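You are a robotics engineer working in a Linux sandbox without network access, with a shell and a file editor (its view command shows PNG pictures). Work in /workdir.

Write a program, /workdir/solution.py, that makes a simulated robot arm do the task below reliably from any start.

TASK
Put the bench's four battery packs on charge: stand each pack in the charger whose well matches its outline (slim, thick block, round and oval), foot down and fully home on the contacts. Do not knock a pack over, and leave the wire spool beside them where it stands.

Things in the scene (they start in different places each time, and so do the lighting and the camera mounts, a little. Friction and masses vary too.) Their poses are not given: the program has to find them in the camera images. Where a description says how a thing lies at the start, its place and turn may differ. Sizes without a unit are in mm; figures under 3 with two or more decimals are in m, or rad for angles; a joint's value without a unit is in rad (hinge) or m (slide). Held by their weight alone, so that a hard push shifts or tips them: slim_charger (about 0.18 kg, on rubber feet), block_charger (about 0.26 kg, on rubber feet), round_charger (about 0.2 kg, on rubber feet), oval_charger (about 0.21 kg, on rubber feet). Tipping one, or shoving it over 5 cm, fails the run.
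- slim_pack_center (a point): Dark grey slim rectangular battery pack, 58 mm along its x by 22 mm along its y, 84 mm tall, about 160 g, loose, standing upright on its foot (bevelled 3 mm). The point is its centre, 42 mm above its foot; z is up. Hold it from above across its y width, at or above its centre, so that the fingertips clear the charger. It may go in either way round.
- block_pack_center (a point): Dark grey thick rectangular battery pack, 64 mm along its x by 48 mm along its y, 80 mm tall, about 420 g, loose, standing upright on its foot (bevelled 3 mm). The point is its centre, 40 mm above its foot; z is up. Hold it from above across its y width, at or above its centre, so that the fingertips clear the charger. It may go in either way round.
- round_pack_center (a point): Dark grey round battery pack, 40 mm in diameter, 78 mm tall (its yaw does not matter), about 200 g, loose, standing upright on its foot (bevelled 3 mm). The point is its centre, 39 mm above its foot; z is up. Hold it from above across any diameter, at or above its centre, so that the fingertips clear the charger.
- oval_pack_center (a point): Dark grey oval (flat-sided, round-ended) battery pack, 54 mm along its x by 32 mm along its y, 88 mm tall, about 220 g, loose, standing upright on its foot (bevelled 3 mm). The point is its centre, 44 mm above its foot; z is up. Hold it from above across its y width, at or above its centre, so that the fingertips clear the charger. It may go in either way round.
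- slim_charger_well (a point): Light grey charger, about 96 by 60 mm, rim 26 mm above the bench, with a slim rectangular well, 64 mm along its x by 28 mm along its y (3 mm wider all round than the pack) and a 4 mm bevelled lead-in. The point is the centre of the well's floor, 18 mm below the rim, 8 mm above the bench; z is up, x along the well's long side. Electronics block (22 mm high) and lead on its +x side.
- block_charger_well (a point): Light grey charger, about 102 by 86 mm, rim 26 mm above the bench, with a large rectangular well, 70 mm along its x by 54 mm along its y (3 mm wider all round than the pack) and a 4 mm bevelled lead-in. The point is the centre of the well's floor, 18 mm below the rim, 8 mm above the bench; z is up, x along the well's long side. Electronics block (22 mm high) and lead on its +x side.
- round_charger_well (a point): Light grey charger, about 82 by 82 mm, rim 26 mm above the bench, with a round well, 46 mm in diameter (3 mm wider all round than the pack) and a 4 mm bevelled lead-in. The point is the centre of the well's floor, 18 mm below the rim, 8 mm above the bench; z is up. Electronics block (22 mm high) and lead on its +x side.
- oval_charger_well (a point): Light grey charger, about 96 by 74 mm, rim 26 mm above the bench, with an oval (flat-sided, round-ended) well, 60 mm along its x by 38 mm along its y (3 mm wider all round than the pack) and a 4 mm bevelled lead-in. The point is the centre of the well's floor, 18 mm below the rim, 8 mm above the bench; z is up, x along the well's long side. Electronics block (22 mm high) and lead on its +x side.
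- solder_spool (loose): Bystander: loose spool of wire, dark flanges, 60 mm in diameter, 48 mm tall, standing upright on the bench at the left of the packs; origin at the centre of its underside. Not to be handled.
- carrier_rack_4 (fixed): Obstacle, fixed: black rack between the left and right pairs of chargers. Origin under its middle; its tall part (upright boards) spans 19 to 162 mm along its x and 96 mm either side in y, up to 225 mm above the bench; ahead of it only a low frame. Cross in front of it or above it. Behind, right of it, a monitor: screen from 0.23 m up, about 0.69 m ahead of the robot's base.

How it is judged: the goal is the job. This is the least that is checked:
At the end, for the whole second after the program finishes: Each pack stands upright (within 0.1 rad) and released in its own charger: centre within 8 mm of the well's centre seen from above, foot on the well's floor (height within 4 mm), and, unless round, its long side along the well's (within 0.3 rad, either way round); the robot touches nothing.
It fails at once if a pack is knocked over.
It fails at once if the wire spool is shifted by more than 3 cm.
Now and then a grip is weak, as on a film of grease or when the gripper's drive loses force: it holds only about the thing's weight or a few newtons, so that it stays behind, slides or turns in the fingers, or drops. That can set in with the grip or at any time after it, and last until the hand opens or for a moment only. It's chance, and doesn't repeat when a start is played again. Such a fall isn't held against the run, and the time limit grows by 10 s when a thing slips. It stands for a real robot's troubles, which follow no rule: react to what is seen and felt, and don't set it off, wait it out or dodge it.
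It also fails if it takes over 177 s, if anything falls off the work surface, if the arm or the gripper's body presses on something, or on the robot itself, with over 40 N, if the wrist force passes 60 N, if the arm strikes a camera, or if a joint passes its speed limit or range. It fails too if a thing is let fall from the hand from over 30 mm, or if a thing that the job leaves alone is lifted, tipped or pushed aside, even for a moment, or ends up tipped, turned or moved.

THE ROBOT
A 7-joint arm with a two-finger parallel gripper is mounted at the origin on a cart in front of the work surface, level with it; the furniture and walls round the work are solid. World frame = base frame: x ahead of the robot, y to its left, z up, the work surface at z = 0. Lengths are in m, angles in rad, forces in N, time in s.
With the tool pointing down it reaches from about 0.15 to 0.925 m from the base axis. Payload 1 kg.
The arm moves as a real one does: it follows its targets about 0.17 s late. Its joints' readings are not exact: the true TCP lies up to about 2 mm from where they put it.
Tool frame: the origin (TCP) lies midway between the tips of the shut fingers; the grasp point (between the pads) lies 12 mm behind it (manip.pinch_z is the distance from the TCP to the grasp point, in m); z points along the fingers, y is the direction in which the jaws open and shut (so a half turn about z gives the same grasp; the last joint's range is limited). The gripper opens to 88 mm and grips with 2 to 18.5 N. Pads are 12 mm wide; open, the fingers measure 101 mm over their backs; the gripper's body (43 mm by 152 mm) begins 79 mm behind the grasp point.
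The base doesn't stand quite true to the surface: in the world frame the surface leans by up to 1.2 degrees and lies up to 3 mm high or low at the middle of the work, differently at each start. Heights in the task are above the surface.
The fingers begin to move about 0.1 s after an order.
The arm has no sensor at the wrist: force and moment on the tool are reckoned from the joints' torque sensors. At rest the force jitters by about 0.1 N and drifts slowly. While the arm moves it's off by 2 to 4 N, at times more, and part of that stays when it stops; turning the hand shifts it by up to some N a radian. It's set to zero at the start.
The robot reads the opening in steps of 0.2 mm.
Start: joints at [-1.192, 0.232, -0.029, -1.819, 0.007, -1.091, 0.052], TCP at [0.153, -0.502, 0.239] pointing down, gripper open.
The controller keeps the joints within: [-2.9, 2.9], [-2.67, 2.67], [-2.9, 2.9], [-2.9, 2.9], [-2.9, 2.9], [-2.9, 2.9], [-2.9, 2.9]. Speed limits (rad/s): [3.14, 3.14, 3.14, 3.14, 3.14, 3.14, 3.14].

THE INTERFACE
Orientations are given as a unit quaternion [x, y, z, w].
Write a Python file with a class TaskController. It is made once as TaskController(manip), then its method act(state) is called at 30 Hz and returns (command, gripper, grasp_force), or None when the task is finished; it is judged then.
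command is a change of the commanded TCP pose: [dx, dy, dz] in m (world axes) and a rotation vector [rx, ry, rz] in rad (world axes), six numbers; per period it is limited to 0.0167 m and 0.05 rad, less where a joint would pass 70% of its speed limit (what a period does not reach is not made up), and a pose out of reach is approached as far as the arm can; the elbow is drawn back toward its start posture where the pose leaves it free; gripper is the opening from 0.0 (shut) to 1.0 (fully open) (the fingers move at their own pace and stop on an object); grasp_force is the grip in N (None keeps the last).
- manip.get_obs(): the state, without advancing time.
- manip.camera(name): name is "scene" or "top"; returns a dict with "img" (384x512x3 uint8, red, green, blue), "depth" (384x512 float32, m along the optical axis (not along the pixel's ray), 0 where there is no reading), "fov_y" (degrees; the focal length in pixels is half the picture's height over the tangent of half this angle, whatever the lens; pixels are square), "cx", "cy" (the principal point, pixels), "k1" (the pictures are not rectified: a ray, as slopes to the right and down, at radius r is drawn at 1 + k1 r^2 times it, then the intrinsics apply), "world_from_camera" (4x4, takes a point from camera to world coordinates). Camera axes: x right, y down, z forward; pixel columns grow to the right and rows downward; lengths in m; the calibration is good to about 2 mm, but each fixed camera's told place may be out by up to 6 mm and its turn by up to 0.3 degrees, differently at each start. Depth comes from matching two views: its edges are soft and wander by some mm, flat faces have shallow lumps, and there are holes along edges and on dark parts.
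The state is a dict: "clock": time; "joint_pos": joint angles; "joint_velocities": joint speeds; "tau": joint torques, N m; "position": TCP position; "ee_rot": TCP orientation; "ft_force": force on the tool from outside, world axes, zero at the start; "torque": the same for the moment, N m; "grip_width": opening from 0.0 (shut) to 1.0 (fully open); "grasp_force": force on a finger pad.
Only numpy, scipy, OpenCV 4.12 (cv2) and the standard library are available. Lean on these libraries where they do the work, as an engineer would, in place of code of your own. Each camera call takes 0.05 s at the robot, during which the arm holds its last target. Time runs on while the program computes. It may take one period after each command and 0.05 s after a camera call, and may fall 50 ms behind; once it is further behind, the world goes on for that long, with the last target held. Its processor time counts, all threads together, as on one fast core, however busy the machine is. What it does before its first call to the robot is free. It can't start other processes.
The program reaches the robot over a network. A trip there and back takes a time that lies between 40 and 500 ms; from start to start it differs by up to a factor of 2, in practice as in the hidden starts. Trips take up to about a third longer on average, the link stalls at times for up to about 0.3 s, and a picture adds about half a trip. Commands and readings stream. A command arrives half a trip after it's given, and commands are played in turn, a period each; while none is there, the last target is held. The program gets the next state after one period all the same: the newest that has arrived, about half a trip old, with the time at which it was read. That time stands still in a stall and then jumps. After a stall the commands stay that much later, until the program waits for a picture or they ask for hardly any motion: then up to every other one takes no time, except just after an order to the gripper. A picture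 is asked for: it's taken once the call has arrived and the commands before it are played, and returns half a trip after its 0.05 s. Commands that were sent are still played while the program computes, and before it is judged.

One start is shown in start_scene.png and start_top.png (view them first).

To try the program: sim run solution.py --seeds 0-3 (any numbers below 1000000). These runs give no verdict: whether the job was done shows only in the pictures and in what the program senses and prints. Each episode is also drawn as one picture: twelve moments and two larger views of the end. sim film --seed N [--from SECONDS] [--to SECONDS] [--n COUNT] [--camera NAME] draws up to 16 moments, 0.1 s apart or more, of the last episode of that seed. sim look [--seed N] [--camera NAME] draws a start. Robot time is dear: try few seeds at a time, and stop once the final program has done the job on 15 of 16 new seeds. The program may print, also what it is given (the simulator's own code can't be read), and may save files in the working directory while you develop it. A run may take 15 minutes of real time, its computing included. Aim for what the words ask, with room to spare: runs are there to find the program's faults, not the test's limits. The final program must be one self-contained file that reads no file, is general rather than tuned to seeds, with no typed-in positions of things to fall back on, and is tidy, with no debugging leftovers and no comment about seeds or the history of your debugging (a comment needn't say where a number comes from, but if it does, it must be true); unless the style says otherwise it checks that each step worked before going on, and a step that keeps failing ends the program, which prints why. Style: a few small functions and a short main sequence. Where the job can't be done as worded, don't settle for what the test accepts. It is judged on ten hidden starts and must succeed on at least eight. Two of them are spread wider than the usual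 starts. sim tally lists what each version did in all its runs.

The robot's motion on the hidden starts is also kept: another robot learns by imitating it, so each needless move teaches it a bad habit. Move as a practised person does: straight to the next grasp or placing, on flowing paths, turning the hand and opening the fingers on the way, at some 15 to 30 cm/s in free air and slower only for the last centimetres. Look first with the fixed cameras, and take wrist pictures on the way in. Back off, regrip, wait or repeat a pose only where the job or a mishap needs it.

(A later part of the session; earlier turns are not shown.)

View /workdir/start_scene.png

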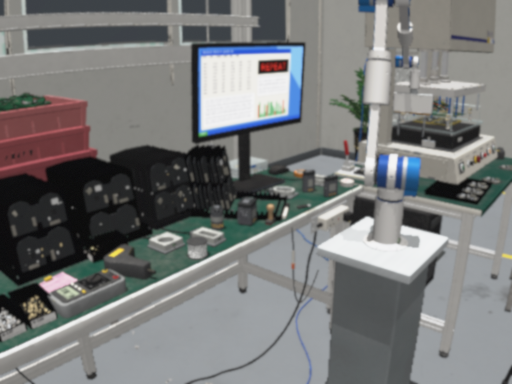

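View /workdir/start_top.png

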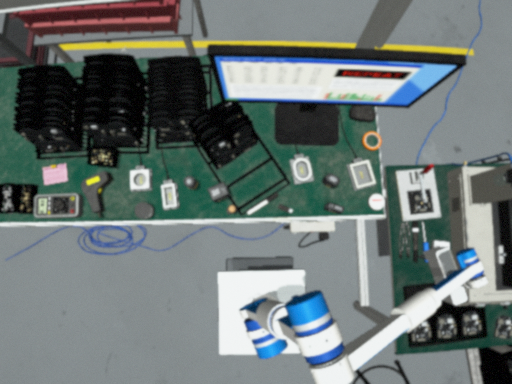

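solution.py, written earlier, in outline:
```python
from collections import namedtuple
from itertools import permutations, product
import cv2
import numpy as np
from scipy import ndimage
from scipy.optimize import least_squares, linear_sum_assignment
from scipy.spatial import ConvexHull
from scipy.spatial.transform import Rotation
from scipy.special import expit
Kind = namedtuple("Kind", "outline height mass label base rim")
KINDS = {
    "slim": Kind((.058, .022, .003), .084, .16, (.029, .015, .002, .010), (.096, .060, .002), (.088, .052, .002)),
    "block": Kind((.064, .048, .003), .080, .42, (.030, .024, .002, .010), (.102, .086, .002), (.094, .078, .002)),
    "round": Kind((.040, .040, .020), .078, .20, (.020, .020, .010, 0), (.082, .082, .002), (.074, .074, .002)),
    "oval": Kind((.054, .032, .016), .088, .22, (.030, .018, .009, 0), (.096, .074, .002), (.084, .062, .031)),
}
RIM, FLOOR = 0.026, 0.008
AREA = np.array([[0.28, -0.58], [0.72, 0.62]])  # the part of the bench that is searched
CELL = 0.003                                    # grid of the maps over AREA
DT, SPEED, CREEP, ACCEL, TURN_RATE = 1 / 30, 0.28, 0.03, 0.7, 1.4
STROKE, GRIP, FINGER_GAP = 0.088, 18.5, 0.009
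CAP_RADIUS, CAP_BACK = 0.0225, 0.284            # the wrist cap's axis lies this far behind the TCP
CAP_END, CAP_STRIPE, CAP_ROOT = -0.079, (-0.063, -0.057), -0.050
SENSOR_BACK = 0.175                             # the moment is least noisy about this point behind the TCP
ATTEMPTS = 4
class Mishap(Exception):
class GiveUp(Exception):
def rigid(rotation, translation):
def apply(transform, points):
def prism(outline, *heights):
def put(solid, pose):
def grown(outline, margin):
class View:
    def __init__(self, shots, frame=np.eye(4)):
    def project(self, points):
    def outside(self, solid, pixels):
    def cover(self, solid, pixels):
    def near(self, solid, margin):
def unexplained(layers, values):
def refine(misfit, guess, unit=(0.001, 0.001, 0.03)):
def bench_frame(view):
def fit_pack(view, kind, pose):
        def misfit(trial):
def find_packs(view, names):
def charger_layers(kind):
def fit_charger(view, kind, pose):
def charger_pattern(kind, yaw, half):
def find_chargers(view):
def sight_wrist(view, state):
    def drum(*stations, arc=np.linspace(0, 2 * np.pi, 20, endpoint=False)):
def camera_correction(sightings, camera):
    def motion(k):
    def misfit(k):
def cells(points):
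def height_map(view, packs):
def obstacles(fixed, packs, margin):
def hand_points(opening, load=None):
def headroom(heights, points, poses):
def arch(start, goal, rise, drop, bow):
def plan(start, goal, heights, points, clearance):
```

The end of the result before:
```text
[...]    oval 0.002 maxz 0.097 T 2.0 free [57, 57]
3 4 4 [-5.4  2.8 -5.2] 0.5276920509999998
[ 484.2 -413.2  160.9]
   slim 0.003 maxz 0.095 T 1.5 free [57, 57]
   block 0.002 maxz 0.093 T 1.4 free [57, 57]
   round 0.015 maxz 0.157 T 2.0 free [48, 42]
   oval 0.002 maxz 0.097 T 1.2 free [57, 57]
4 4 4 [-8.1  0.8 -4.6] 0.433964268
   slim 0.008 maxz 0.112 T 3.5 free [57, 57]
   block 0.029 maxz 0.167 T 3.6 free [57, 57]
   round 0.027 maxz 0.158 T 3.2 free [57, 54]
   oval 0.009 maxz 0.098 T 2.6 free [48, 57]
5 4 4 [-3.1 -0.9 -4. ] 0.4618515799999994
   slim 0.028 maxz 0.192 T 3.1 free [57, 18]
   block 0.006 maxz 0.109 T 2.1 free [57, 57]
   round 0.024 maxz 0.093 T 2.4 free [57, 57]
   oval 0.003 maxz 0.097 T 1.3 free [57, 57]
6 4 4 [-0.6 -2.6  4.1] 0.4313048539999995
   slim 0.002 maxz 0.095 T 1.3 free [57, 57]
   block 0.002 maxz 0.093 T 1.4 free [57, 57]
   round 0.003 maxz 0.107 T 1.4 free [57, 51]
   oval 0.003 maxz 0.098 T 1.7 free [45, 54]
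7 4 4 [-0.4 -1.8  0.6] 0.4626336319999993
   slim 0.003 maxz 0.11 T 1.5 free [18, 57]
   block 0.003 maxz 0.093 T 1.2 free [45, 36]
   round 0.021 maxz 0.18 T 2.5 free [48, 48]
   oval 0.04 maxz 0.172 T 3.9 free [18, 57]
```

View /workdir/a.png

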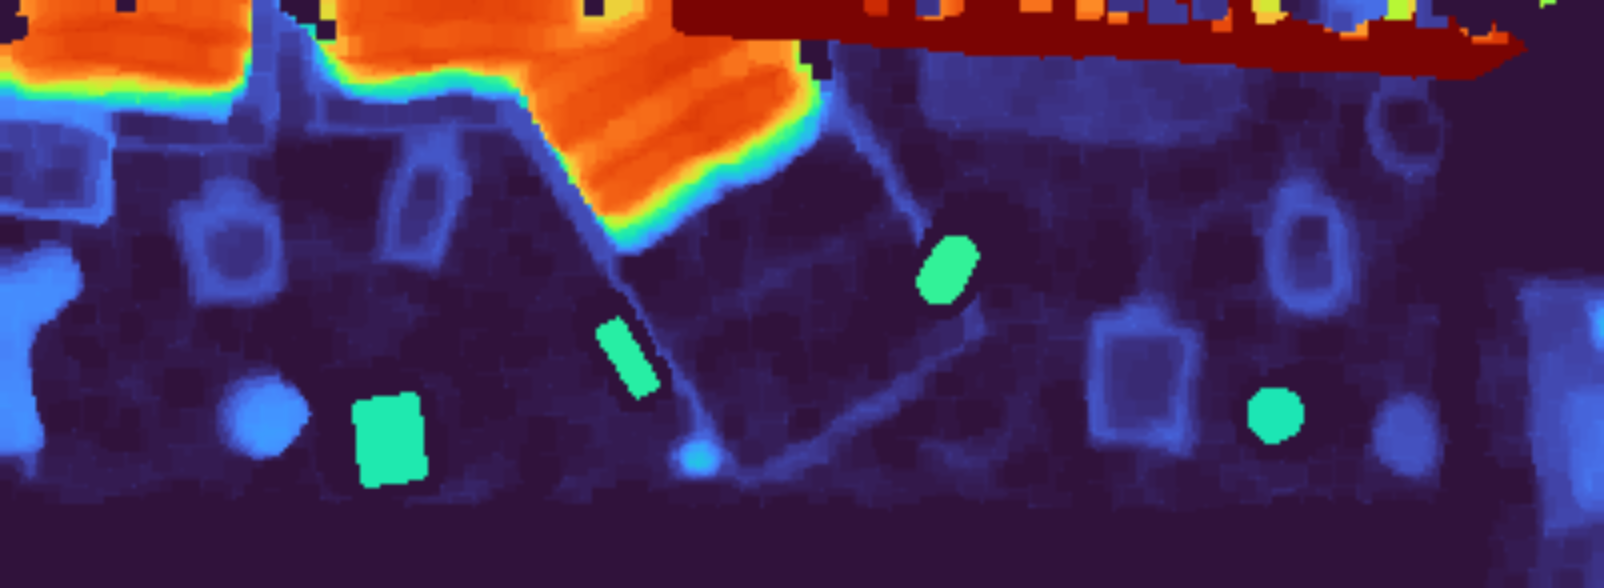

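```bash
cd /workdir; cat solution.py hook.py > dev.py; sim run dev.py --seeds 0-1
cat > ana.py <<'E'
from solution import *
import pickle,sys,glob
np.set_printoptions(precision=1,suppress=True,linewidth=170)
for f in sorted(glob.glob('runs/*'))[int(sys.argv[1]):]:
    L=pickle.load(open(f,'rb')); print(f)
    v0=View([s[1] for s in L['shots'][:2]],L['seen']); C=find_chargers(v0)
    v=View(L['final'],L['seen'])
    for n,c in C.items():
        k=KINDS[n]; 
        v2=View(L['final'],L['seen']@rigid(Rotation.identity(),[0,0,FLOOR]))
        lab=[prism(k.label[:3],k.height)+[x,0,0] for x in {k.label[3],-k.label[3]}]
        px,at=v2.near(put(prism(k.outline,k.height-.002),c),-1.3); g=v2.img[at][:,2]/100
        p=c
        for _ in range(2):
            px,at=v2.near(put(prism(k.outline,k.height-.002),p),-1.); g=v2.img[at][:,2]/100
            p,_=refine(lambda p:unexplained([np.ones(len(px))]+[v2.cover(put(l,p),px) for l in lab],g),p)
        print('  ',n,c[:2]*100,'pack-well',(p-c)*[1e3,1e3,57*(n!='round')],'top',round(1e3*(np.median(v2.height[at])-k.height),1))
    print('   sight',*[np.r_[a[1]*100,s*1e3] for a,s in L['sight']])
E
python3 ana.py 0
```

```text
seed 0: ran (37.78 s, 1.25 s of it while the program computed)
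  peaks (forces smoothed over 0.04 s; joint_speed as a share of its limit): {'wrist_N': 37.3, 'joint_speed': 0.56}
  printed:
    round left -0.9 [-0.9 -1.3  3. ]
    slim left 0.9 [-1.9 -0.6  3.5]
    block left -0.2 [-2.2  2.6  4.5]
    oval left 4.0 [-0.5  1.2  3.7]
    end 33.6
seed 1: ran (34.37 s, 1.18 s of it while the program computed)
  peaks (forces smoothed over 0.04 s; joint_speed as a share of its limit): {'wrist_N': 28.33, 'joint_speed': 0.52}
  printed:
    oval left 0.8 [-0.9  1.2  3.3]
    block left 1.4 [-1.3  1.4  5.3]
    round left 15.2 [-2.  -3.3  4.2]
    round left 2.7 [-0.9 -0.7  5.1]
    slim left 13.6 [-6.5 -4.5 14.4]
    slim left 0.9 [-1.9 -1.1  4. ]
    end 30.1
seed 0 drawn, picture: /workdir/pics/film_11_0.png
seed 1 drawn, picture: /workdir/pics/film_11_1.png
2 run
runs/r000_299515.pkl
   slim [52.1 45.9] pack-well [ 1.   0.5 -0.3] top -2.7
   block [ 53.9 -12.1] pack-well [-0.6  3.  -1.4] top -0.9
   round [53.2 30.7] pack-well [-0.7  3.1 -0. ] top -1.8
   oval [ 50.2 -30.6] pack-well [ 0.8  2.1 -1.1] top -3.3
   sight [-48.   -5.6   2.5  -5.7] [-36.2  -1.7   3.4  -4.2] [-25.1  -0.3   2.2  -5.7] [-17.1  -2.3   3.3  -4.5] [-6.2 -0.4  4.  -5.6] [26.3 -0.5  8.3 -2.4] [35.4  0.6  7.9 -1.7] [36.4 -1.9  6.5 -0.2] [49.6  0.3  9.2  1.1]
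runs/r001_277792.pkl
   slim [56.4 30.6] pack-well [ 1.8 -0.6  2.1] top -6.0
   block [ 43.5 -23.4] pack-well [ 2.1 -0.6  1.5] top -2.1
   round [53.3 44.8] pack-well [ 0.6 -1.1 -0. ] top -3.0
   oval [ 53.1 -35.7] pack-well [ 0.2  0.9 -3.6] top -4.2
   sight [-48.    0.6   0.8   4.8] [-28.5   3.2  -1.8   6.1] [48.8  7.4  0.6  8.6] [20.6  6.6  0.6  5.3] [35.8  6.7 -0.4  8.4] [37.1  7.  -0.8  9. ] [-18.3   3.1  -1.2   9.3] [-2.8  7.  -1.8  2.7] [-30.5   2.7  -2.2   7.2]
```

```bash
cd /workdir; cat > tr.py <<'E'
from solution import *
import pickle,sys,glob
np.set_printoptions(precision=1,suppress=True,linewidth=170,floatmode='fixed')
L=pickle.load(open(sorted(glob.glob('runs/*'))[int(sys.argv[1])],'rb'))
for st,c,p,h,B in L['log'][::int(sys.argv[4]) if len(sys.argv)>4 else 1]:
    if float(sys.argv[2])<=st['clock']<=float(sys.argv[3]) and c is not None:
        f=st['ft_force']; m=st['torque']-np.cross([0,0,.175],f); Bi=np.linalg.inv(B)
        print('%.2f'%st['clock'],apply(Bi,st['position'])*1e3,'cz %.1f'%(apply(Bi,p)[2]*1e3),'F',f,'lat',np.array([-m[1],m[0]])/.215,'w %.1f/%.0f g %.1f'%(st['grip_width']*88,c[1]*88,st['grasp_force']),h or '')
E
python3 tr.py 1 2 12 2; python3 - <<'E'
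import pickle,glob,numpy as np
for f in sorted(glob.glob('/workdir/runs/*')):
    L=pickle.load(open(f,'rb')); print([(round(s['clock'],1),round(np.linalg.norm(s['ft_force']))) for s,*_ in L['log'][::4] if np.linalg.norm(s['ft_force'])>14])
E
```

View /workdir/pics/film_11_0.png

```text
2.03 [ 218.8 -458.0  210.0] cz 166.0 F [-0.9  0.7 -0.8] lat [-1.7  1.0] w 87.9/88 g 0.0 
2.08 [ 229.0 -451.5  204.8] cz 158.7 F [-1.3 -0.1 -0.6] lat [-2.2 -0.1] w 87.9/88 g 0.0 
2.17 [ 246.4 -440.2  195.9] cz 151.4 F [-0.6  0.6 -0.8] lat [-1.2  0.9] w 87.9/58 g 0.0 
2.23 [ 260.5 -431.1  188.6] cz 144.1 F [-1.9  0.3 -0.4] lat [-3.2  0.5] w 87.9/58 g 0.0 
2.30 [ 274.7 -422.0  181.3] cz 136.7 F [-1.5  1.0 -0.2] lat [-2.5  1.6] w 87.9/58 g 0.0 
2.37 [ 288.8 -412.8  174.0] cz 129.4 F [-1.0 -0.7 -1.5] lat [-1.9 -1.3] w 87.9/58 g 0.0 
2.42 [ 301.2 -404.8  167.6] cz 122.2 F [-1.1 -0.1 -0.2] lat [-1.8 -0.2] w 87.9/58 g 0.0 
2.50 [ 317.2 -394.5  159.4] cz 115.1 F [-0.5 -0.3 -1.3] lat [-1.2 -0.6] w 82.9/58 g 0.0 
2.57 [ 331.4 -385.4  152.1] cz 106.8 F [-0.0  0.1 -0.0] lat [-0.1  0.2] w 72.1/58 g 0.0 
2.64 [ 347.3 -375.1  143.9] cz 95.8 F [ 0.1 -0.1 -0.0] lat [ 0.2 -0.2] w 61.5/58 g 0.0 
2.69 [ 357.9 -368.2  138.4] cz 81.2 F [-1.5 -0.4 -0.5] lat [-2.5 -0.7] w 59.3/58 g 0.0 
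2.77 [ 373.3 -357.8  129.9] cz 66.1 F [-0.7  0.4 -0.5] lat [-1.3  0.5] w 58.2/58 g 0.0 
2.83 [ 385.3 -349.0  122.2] cz 54.1 F [-0.6  0.0 -0.0] lat [-1.2 -0.0] w 58.0/58 g 0.0 
2.89 [ 394.3 -342.9  115.4] cz 45.0 F [-0.2  0.4  0.0] lat [-0.6  0.5] w 58.0/58 g 0.0 
2.96 [ 402.5 -338.6  106.9] cz 39.2 F [-0.1  0.4  0.8] lat [-0.2  0.5] w 58.0/58 g 0.0 
3.04 [ 409.7 -335.3   92.9] cz 36.7 F [0.5 1.3 0.3] lat [0.7 2.0] w 58.0/58 g 0.0 
3.10 [ 411.6 -333.7   81.0] cz 35.5 F [ 0.3  0.5 -0.1] lat [0.2 0.6] w 58.0/58 g 0.0 
3.17 [ 411.9 -332.8   67.5] cz 35.5 F [ 0.2  0.0 -0.6] lat [ 0.3 -0.0] w 58.0/58 g 0.0 
3.23 [ 411.7 -332.4   56.0] cz 35.5 F [-0.2 -0.0  0.2] lat [-0.2 -0.0] w 58.0/52 g 0.0 
3.30 [ 411.4 -332.3   47.2] cz 35.5 F [-0.9  0.5 -0.3] lat [-1.4  0.8] w 58.0/47 g 0.0 
3.37 [ 411.0 -332.6   41.5] cz 35.5 F [-1.1 -0.4 -0.1] lat [-1.7 -0.6] w 58.0/42 g 0.0 
3.43 [ 410.7 -333.1   38.3] cz 35.5 F [-1.3  0.2 -0.3] lat [-2.1  0.2] w 58.0/36 g 0.0 
3.50 [ 412.9 -335.1   37.9] cz 37.7 F [-1.6  0.8  0.4] lat [-2.5  1.3] w 58.0/0 g 0.0 round
4.05 [ 412.1 -335.5   36.8] cz 40.2 F [-2.2  1.0  4.1] lat [-4.0  1.5] w 39.4/0 g 18.5 round
4.11 [ 412.1 -335.5   36.8] cz 46.2 F [-2.5  1.2  4.7] lat [-4.3  1.8] w 39.4/0 g 18.5 round
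4.17 [ 412.1 -335.5   36.8] cz 55.3 F [-2.7  1.4  5.4] lat [-4.7  2.2] w 39.4/0 g 18.5 round
4.24 [ 412.1 -335.5   36.8] cz 67.4 F [-2.6  1.3  5.2] lat [-4.5  2.0] w 39.4/0 g 18.5 round
4.29 [ 412.1 -335.5   36.9] cz 77.9 F [-1.8  0.3  0.9] lat [-3.0  0.3] w 39.4/0 g 18.5 round
4.37 [ 411.7 -334.5   37.0] cz 84.7 F [-1.6  0.2 -3.2] lat [-2.7  0.3] w 39.4/0 g 18.5 round
4.44 [ 410.8 -333.5   39.4] cz 88.8 F [-1.0  0.3 -4.0] lat [-1.8  0.4] w 39.4/0 g 18.5 round
4.51 [ 410.8 -333.5   45.7] cz 91.4 F [-0.8 -0.1 -3.2] lat [-1.4 -0.3] w 39.4/0 g 18.5 round
4.58 [ 411.5 -333.8   56.9] cz 93.9 F [-0.7  0.0 -3.1] lat [-1.3  0.0] w 39.4/0 g 18.5 round
4.63 [ 412.4 -333.3   65.3] cz 96.5 F [-1.3 -0.0 -3.0] lat [-2.4 -0.0] w 39.4/0 g 18.5 round
4.71 [ 413.7 -329.7   76.5] cz 99.0 F [-0.7 -0.1 -2.0] lat [-1.0  0.1] w 39.4/0 g 18.5 round
4.78 [ 416.0 -323.3   84.0] cz 101.5 F [-0.4 -1.5 -2.6] lat [-0.9 -2.1] w 39.4/0 g 18.5 round
4.84 [ 417.9 -312.2   88.7] cz 104.1 F [-0.5 -0.8 -2.3] lat [-1.0 -1.1] w 39.4/0 g 18.5 round
4.89 [ 419.1 -301.6   91.1] cz 106.6 F [-0.7  0.1 -2.9] lat [-1.4  0.3] w 39.4/0 g 18.5 round
4.97 [ 421.6 -281.5   94.5] cz 109.1 F [-1.3 -0.5 -3.5] lat [-2.4 -0.7] w 39.4/0 g 18.5 round
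5.03 [ 423.3 -268.8   96.5] cz 111.7 F [-1.0 -0.5 -2.3] lat [-1.7 -0.8] w 39.4/0 g 18.5 round
5.11 [ 426.7 -246.4   99.8] cz 114.2 F [-1.4 -0.3 -2.8] lat [-2.4 -0.5] w 39.4/0 g 18.5 round
5.17 [ 429.6 -228.3  102.4] cz 116.7 F [-1.6 -0.7 -1.8] lat [-2.5 -1.0] w 39.4/0 g 18.5 round
5.23 [ 432.2 -212.3  104.6] cz 119.3 F [-0.3 -0.1 -2.4] lat [-0.6 -0.1] w 39.4/0 g 18.5 round
5.32 [ 435.8 -189.5  107.8] cz 121.8 F [-0.1  0.2 -4.0] lat [-0.5  0.4] w 39.4/0 g 18.5 round
5.37 [ 437.9 -175.9  109.7] cz 124.3 F [-1.0  0.2 -1.9] lat [-1.6  0.2] w 39.4/0 g 18.5 round
5.44 [ 441.1 -155.4  112.6] cz 126.9 F [-0.5 -1.5 -2.3] lat [-0.8 -2.4] w 39.4/0 g 18.5 round
5.50 [ 443.6 -139.5  114.8] cz 129.4 F [-0.5 -0.2 -3.2] lat [-1.0 -0.4] w 39.4/0 g 18.5 round
5.58 [ 446.8 -119.1  117.6] cz 131.9 F [-0.4  0.0 -2.7] lat [-0.9 -0.0] w 39.4/0 g 18.5 round
5.65 [450.0 -98.7 120.5] cz 134.5 F [-1.1 -0.4 -2.6] lat [-1.8 -0.7] w 39.4/0 g 18.5 round
5.71 [452.4 -82.8 122.7] cz 137.0 F [ 0.3 -0.8 -2.8] lat [ 0.3 -1.4] w 39.4/0 g 18.5 round
5.76 [454.5 -69.2 124.5] cz 139.5 F [-0.8  0.7 -2.8] lat [-1.4  1.1] w 39.4/0 g 18.5 round
5.84 [456.7 -46.4 127.0] cz 142.1 F [-0.1  0.2 -2.7] lat [-0.3  0.3] w 39.4/0 g 18.5 round
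5.92 [459.5 -26.1 129.6] cz 144.6 F [-0.5 -1.6 -2.7] lat [-1.0 -2.6] w 39.4/0 g 18.5 round
5.95 [460.9 -17.0 130.9] cz 147.1 F [-0.2 -0.5 -3.0] lat [-0.6 -0.8] w 39.4/0 g 18.5 round
6.04 [464.9   7.9 134.4] cz 149.7 F [-1.1 -0.1 -2.6] lat [-1.9 -0.1] w 39.4/0 g 18.5 round
6.11 [467.8  25.9 137.1] cz 152.2 F [-0.9  0.5 -3.1] lat [-1.7  0.8] w 39.4/0 g 18.5 round
6.17 [470.7  44.0 140.3] cz 154.7 F [-0.3  0.1 -2.1] lat [-0.5  0.1] w 39.4/0 g 18.5 round
6.23 [473.3  59.9 142.9] cz 157.3 F [-0.7 -1.0 -3.0] lat [-1.2 -1.6] w 39.4/0 g 18.5 round
6.29 [475.8  75.8 145.2] cz 159.8 F [-0.4  0.4 -2.4] lat [-0.7  0.7] w 39.4/0 g 18.5 round
6.37 [479.0  96.1 148.1] cz 162.4 F [-0.0 -0.1 -2.4] lat [-0.1 -0.2] w 39.4/0 g 18.5 round
6.44 [482.2 116.5 151.0] cz 164.9 F [-0.6  0.0 -2.7] lat [-1.1  0.0] w 39.4/0 g 18.5 round
6.51 [485.0 134.6 153.5] cz 167.4 F [-1.2 -0.3 -2.4] lat [-1.9 -0.4] w 39.4/0 g 18.5 round
6.56 [487.2 148.2 155.4] cz 170.0 F [-1.4 -0.2 -2.9] lat [-2.3 -0.3] w 39.4/0 g 18.5 round
6.65 [491.1 173.2 158.9] cz 172.5 F [-0.4  0.0 -2.6] lat [-0.8  0.0] w 39.4/0 g 18.5 round
6.70 [493.2 186.7 160.8] cz 175.0 F [-0.0  0.7 -3.0] lat [-0.3  1.0] w 39.4/0 g 18.5 round
6.78 [496.4 207.2 163.7] cz 177.6 F [-1.4  0.1 -2.7] lat [-2.5  0.2] w 39.4/0 g 18.5 round
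6.83 [498.9 223.0 165.9] cz 180.1 F [-0.7 -0.1 -3.5] lat [-1.5 -0.3] w 39.4/0 g 18.5 round
6.91 [502.1 243.4 168.8] cz 182.6 F [-1.0  0.2 -1.5] lat [-1.4  0.3] w 39.4/0 g 18.5 round
6.97 [504.9 261.6 171.3] cz 185.2 F [-1.3  0.3 -2.2] lat [-2.2  0.5] w 39.4/0 g 18.5 round
7.04 [507.8 279.8 173.9] cz 187.7 F [-1.0 -0.6 -2.5] lat [-1.7 -1.0] w 39.4/0 g 18.5 round
7.10 [510.3 295.6 176.1] cz 190.0 F [-1.3  0.6 -2.2] lat [-2.2  0.9] w 39.4/0 g 18.5 round
7.18 [513.8 318.3 179.3] cz 191.6 F [-0.2  0.4 -2.7] lat [-0.5  0.6] w 39.4/0 g 18.5 round
7.24 [516.3 334.2 181.5] cz 191.4 F [ 0.4  0.1 -3.7] lat [0.2 0.1] w 39.4/0 g 18.5 round
7.29 [518.4 347.9 183.5] cz 188.0 F [-1.0 -1.1 -2.9] lat [-1.8 -1.8] w 39.4/0 g 18.5 round
7.38 [522.0 370.6 186.6] cz 180.6 F [-0.7 -0.2 -2.2] lat [-1.3 -0.3] w 39.4/0 g 18.5 round
7.44 [524.8 388.4 189.1] cz 169.3 F [-0.4 -0.7 -3.2] lat [-0.8 -1.4] w 39.4/0 g 18.5 round
7.51 [527.2 404.8 191.1] cz 154.7 F [-0.1  1.3 -2.1] lat [-0.2  1.8] w 39.4/0 g 18.5 round
7.58 [529.5 420.4 192.1] cz 137.2 F [ 0.1  0.6 -2.7] lat [-0.1  0.8] w 39.4/0 g 18.5 round
7.65 [530.7 431.6 190.8] cz 118.9 F [ 0.0  0.4 -2.0] lat [-0.1  0.6] w 39.4/0 g 18.5 round
7.72 [531.1 439.6 186.2] cz 103.0 F [-0.3  1.0 -2.1] lat [-0.6  1.2] w 39.4/0 g 18.5 round
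7.76 [531.6 442.7 181.3] cz 90.3 F [-0.1  1.2 -1.6] lat [-0.1  1.7] w 39.4/0 g 18.5 round
7.84 [533.4 445.8 168.0] cz 80.7 F [-0.3  0.7 -0.9] lat [-0.4  1.1] w 39.4/0 g 18.5 round
7.91 [534.2 446.3 153.7] cz 74.1 F [ 0.3  0.8 -1.6] lat [0.4 1.2] w 39.4/0 g 18.5 round
7.97 [534.3 446.3 137.0] cz 70.5 F [-0.8 -0.1 -1.7] lat [-1.2 -0.3] w 39.4/0 g 18.5 round
8.04 [534.0 446.0 120.1] cz 68.5 F [ 0.2  1.2 -2.0] lat [0.5 1.9] w 39.4/0 g 18.5 round
8.11 [533.7 445.7 104.9] cz 66.5 F [-0.2  0.8 -2.3] lat [-0.3  1.2] w 39.4/0 g 18.5 round
8.18 [533.5 445.5  92.3] cz 64.5 F [-0.9  0.3 -2.5] lat [-1.4  0.3] w 39.4/0 g 18.5 round
8.23 [533.4 445.5  83.8] cz 62.5 F [-1.4 -0.3 -1.8] lat [-2.2 -0.6] w 39.4/0 g 18.5 round
8.31 [533.7 445.5  76.3] cz 60.5 F [-1.6  0.2 -1.4] lat [-2.3  0.4] w 39.4/0 g 18.5 round
8.38 [533.8 445.8  72.3] cz 58.5 F [-1.3 -0.4 -1.6] lat [-1.9 -0.6] w 39.4/0 g 18.5 round
8.44 [534.0 446.1  69.7] cz 56.5 F [-1.4  0.1 -1.4] lat [-2.0  0.1] w 39.4/0 g 18.5 round
8.51 [534.1 446.3  67.5] cz 54.5 F [-0.5  0.5 -1.6] lat [-0.7  0.8] w 39.4/0 g 18.5 round
8.57 [534.1 446.3  65.3] cz 52.6 F [-0.8  0.4 -1.6] lat [-1.3  0.6] w 39.4/0 g 18.5 round
8.63 [534.1 446.3  63.4] cz 51.0 F [-1.0  0.0 -2.0] lat [-1.5  0.1] w 39.4/0 g 18.5 round
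8.69 [534.0 446.2  61.5] cz 49.8 F [-1.0  0.2 -1.8] lat [-1.7  0.3] w 39.4/0 g 18.5 round
8.78 [533.9 446.2  58.8] cz 48.8 F [-0.4  0.3 -2.0] lat [-0.7  0.5] w 39.4/0 g 18.5 round
8.83 [533.9 446.2  56.9] cz 47.9 F [-0.8  0.6 -1.9] lat [-1.2  0.9] w 39.4/0 g 18.5 round
8.90 [533.8 446.2  54.9] cz 47.3 F [-0.8  0.5 -2.0] lat [-1.3  0.8] w 39.4/0 g 18.5 round
8.97 [533.8 446.1  52.8] cz 46.6 F [-0.9 -0.2 -1.7] lat [-1.4 -0.3] w 39.4/0 g 18.5 round
9.04 [533.8 446.1  51.2] cz 45.9 F [-1.4 -0.2 -1.9] lat [-2.2 -0.4] w 39.4/0 g 18.5 round
9.11 [533.8 446.1  49.9] cz 45.3 F [-1.5 -0.4 -2.1] lat [-2.4 -0.7] w 39.4/0 g 18.5 round
9.18 [533.8 446.1  48.9] cz 44.6 F [-1.3 -0.0 -1.7] lat [-2.0 -0.0] w 39.4/0 g 18.5 round
9.25 [533.7 446.1  48.0] cz 43.9 F [-1.4 -0.2 -1.4] lat [-2.1 -0.3] w 39.4/0 g 18.5 round
9.32 [533.7 446.1  47.2] cz 43.3 F [-1.2  0.0 -1.2] lat [-1.7  0.0] w 39.4/0 g 18.5 round
9.36 [533.7 446.0  46.8] cz 42.6 F [-0.7  0.2 -1.5] lat [-1.0  0.3] w 39.4/0 g 18.5 round
9.43 [533.6 446.0  46.0] cz 41.9 F [-1.3 -0.0 -1.7] lat [-2.0 -0.0] w 39.4/0 g 18.5 round
9.45 [533.6 446.0  45.8] cz 41.3 F [-1.2  0.0 -1.7] lat [-1.9 -0.0] w 39.4/0 g 18.5 round
9.57 [533.6 445.9  44.5] cz 40.6 F [-1.0 -0.1 -1.9] lat [-1.6 -0.3] w 39.4/0 g 18.5 round
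9.63 [533.5 445.9  43.8] cz 39.9 F [-1.1 -0.2 -1.9] lat [-1.7 -0.3] w 39.4/0 g 18.5 round
9.71 [533.4 446.0  43.5] cz 39.6 F [-1.6 -0.7  1.3] lat [-2.6 -1.4] w 39.4/43 g 18.5 
9.77 [533.4 446.1  43.5] cz 39.6 F [-2.3 -1.1  2.9] lat [-3.8 -2.1] w 39.4/49 g 18.5 
9.85 [533.5 446.2  43.4] cz 39.6 F [-3.6 -2.1  6.5] lat [-6.2 -3.8] w 39.4/55 g 18.5 
9.91 [536.0 447.5  46.5] cz 43.9 F [-4.7 -2.9  8.9] lat [-8.1 -5.1] w 39.4/58 g 18.5 
10.43 [536.4 447.3  42.4] cz 46.4 F [-0.2 -0.3  0.4] lat [-0.3 -0.4] w 57.9/58 g 0.0 
10.49 [536.4 447.4  42.4] cz 52.2 F [-0.3 -0.2  0.3] lat [-0.4 -0.3] w 58.0/58 g 0.0 
10.56 [536.4 447.4  42.4] cz 61.3 F [-0.3 -0.2  0.4] lat [-0.4 -0.3] w 58.0/58 g 0.0 
10.63 [536.3 447.4  42.4] cz 73.4 F [-0.1 -0.3  0.4] lat [-0.1 -0.4] w 58.0/58 g 0.0 
10.69 [536.0 447.1  42.7] cz 88.1 F [-0.1 -0.1  0.2] lat [ 0.0 -0.2] w 58.0/58 g 0.0 
10.76 [535.7 446.9  43.8] cz 101.1 F [-0.7 -0.1  0.0] lat [-1.0 -0.1] w 58.0/58 g 0.0 
10.82 [535.6 446.8  46.7] cz 110.4 F [-0.6 -0.1 -0.2] lat [-0.9 -0.1] w 58.0/58 g 0.0 
10.88 [535.6 446.8  53.0] cz 115.9 F [-0.9  0.7 -0.4] lat [-1.4  1.1] w 58.0/58 g 0.0 
10.96 [535.8 447.0  63.9] cz 118.6 F [-0.3  0.7 -1.9] lat [-0.9  1.1] w 58.0/58 g 0.0 
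11.02 [536.1 447.2  75.0] cz 120.0 F [-0.5  0.1 -1.5] lat [-1.1  0.1] w 58.0/58 g 0.0 
11.09 [536.3 447.3  90.0] cz 121.1 F [-1.3  0.3 -1.0] lat [-2.4  0.2] w 58.0/58 g 0.0 
11.17 [536.2 444.7 103.0] cz 122.2 F [-1.4  0.2 -1.6] lat [-2.7  0.2] w 58.0/58 g 0.0 
11.22 [536.1 441.8 110.0] cz 123.3 F [-1.5  0.7 -1.4] lat [-2.8  0.8] w 58.0/58 g 0.0 
11.30 [533.6 433.0 117.1] cz 124.4 F [-1.7  1.3 -0.4] lat [-2.9  1.9] w 58.0/58 g 0.0 
11.37 [530.3 422.3 119.9] cz 125.5 F [-1.8  0.8  0.0] lat [-3.0  1.1] w 58.0/58 g 0.0 
11.43 [526.6 409.3 121.7] cz 126.6 F [-1.1  1.3 -1.1] lat [-2.0  1.9] w 58.0/58 g 0.0 
11.49 [523.0 396.6 122.8] cz 127.7 F [-2.3  1.2 -0.8] lat [-3.8  1.8] w 58.0/58 g 0.0 
11.55 [519.3 383.5 123.9] cz 128.7 F [-2.2  1.2 -0.7] lat [-3.7  1.8] w 58.0/58 g 0.0 
11.63 [514.3 365.3 125.4] cz 129.8 F [-3.1  0.3  0.1] lat [-4.9  0.6] w 58.0/40 g 0.0 
11.69 [510.6 352.2 126.3] cz 130.9 F [-2.5  0.2 -0.1] lat [-4.1  0.2] w 58.0/40 g 0.0 
11.76 [506.3 336.9 127.4] cz 132.0 F [-3.9 -0.3  0.3] lat [-6.3 -0.5] w 58.0/40 g 0.0 
11.82 [502.5 323.4 128.4] cz 133.1 F [-3.4  0.5 -0.7] lat [-5.6  0.7] w 58.0/40 g 0.0 
11.88 [498.7 309.9 129.3] cz 134.2 F [-3.0 -0.1 -0.4] lat [-4.8 -0.2] w 58.0/40 g 0.0 
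11.96 [493.3 290.5 130.7] cz 135.3 F [-3.5 -0.3 -1.2] lat [-5.9 -0.7] w 52.8/40 g 0.0 
[(13.2, 17), (27.0, 17), (27.1, 20), (27.2, 25), (27.4, 28)]
[(17.0, 14), (25.1, 25)]
```

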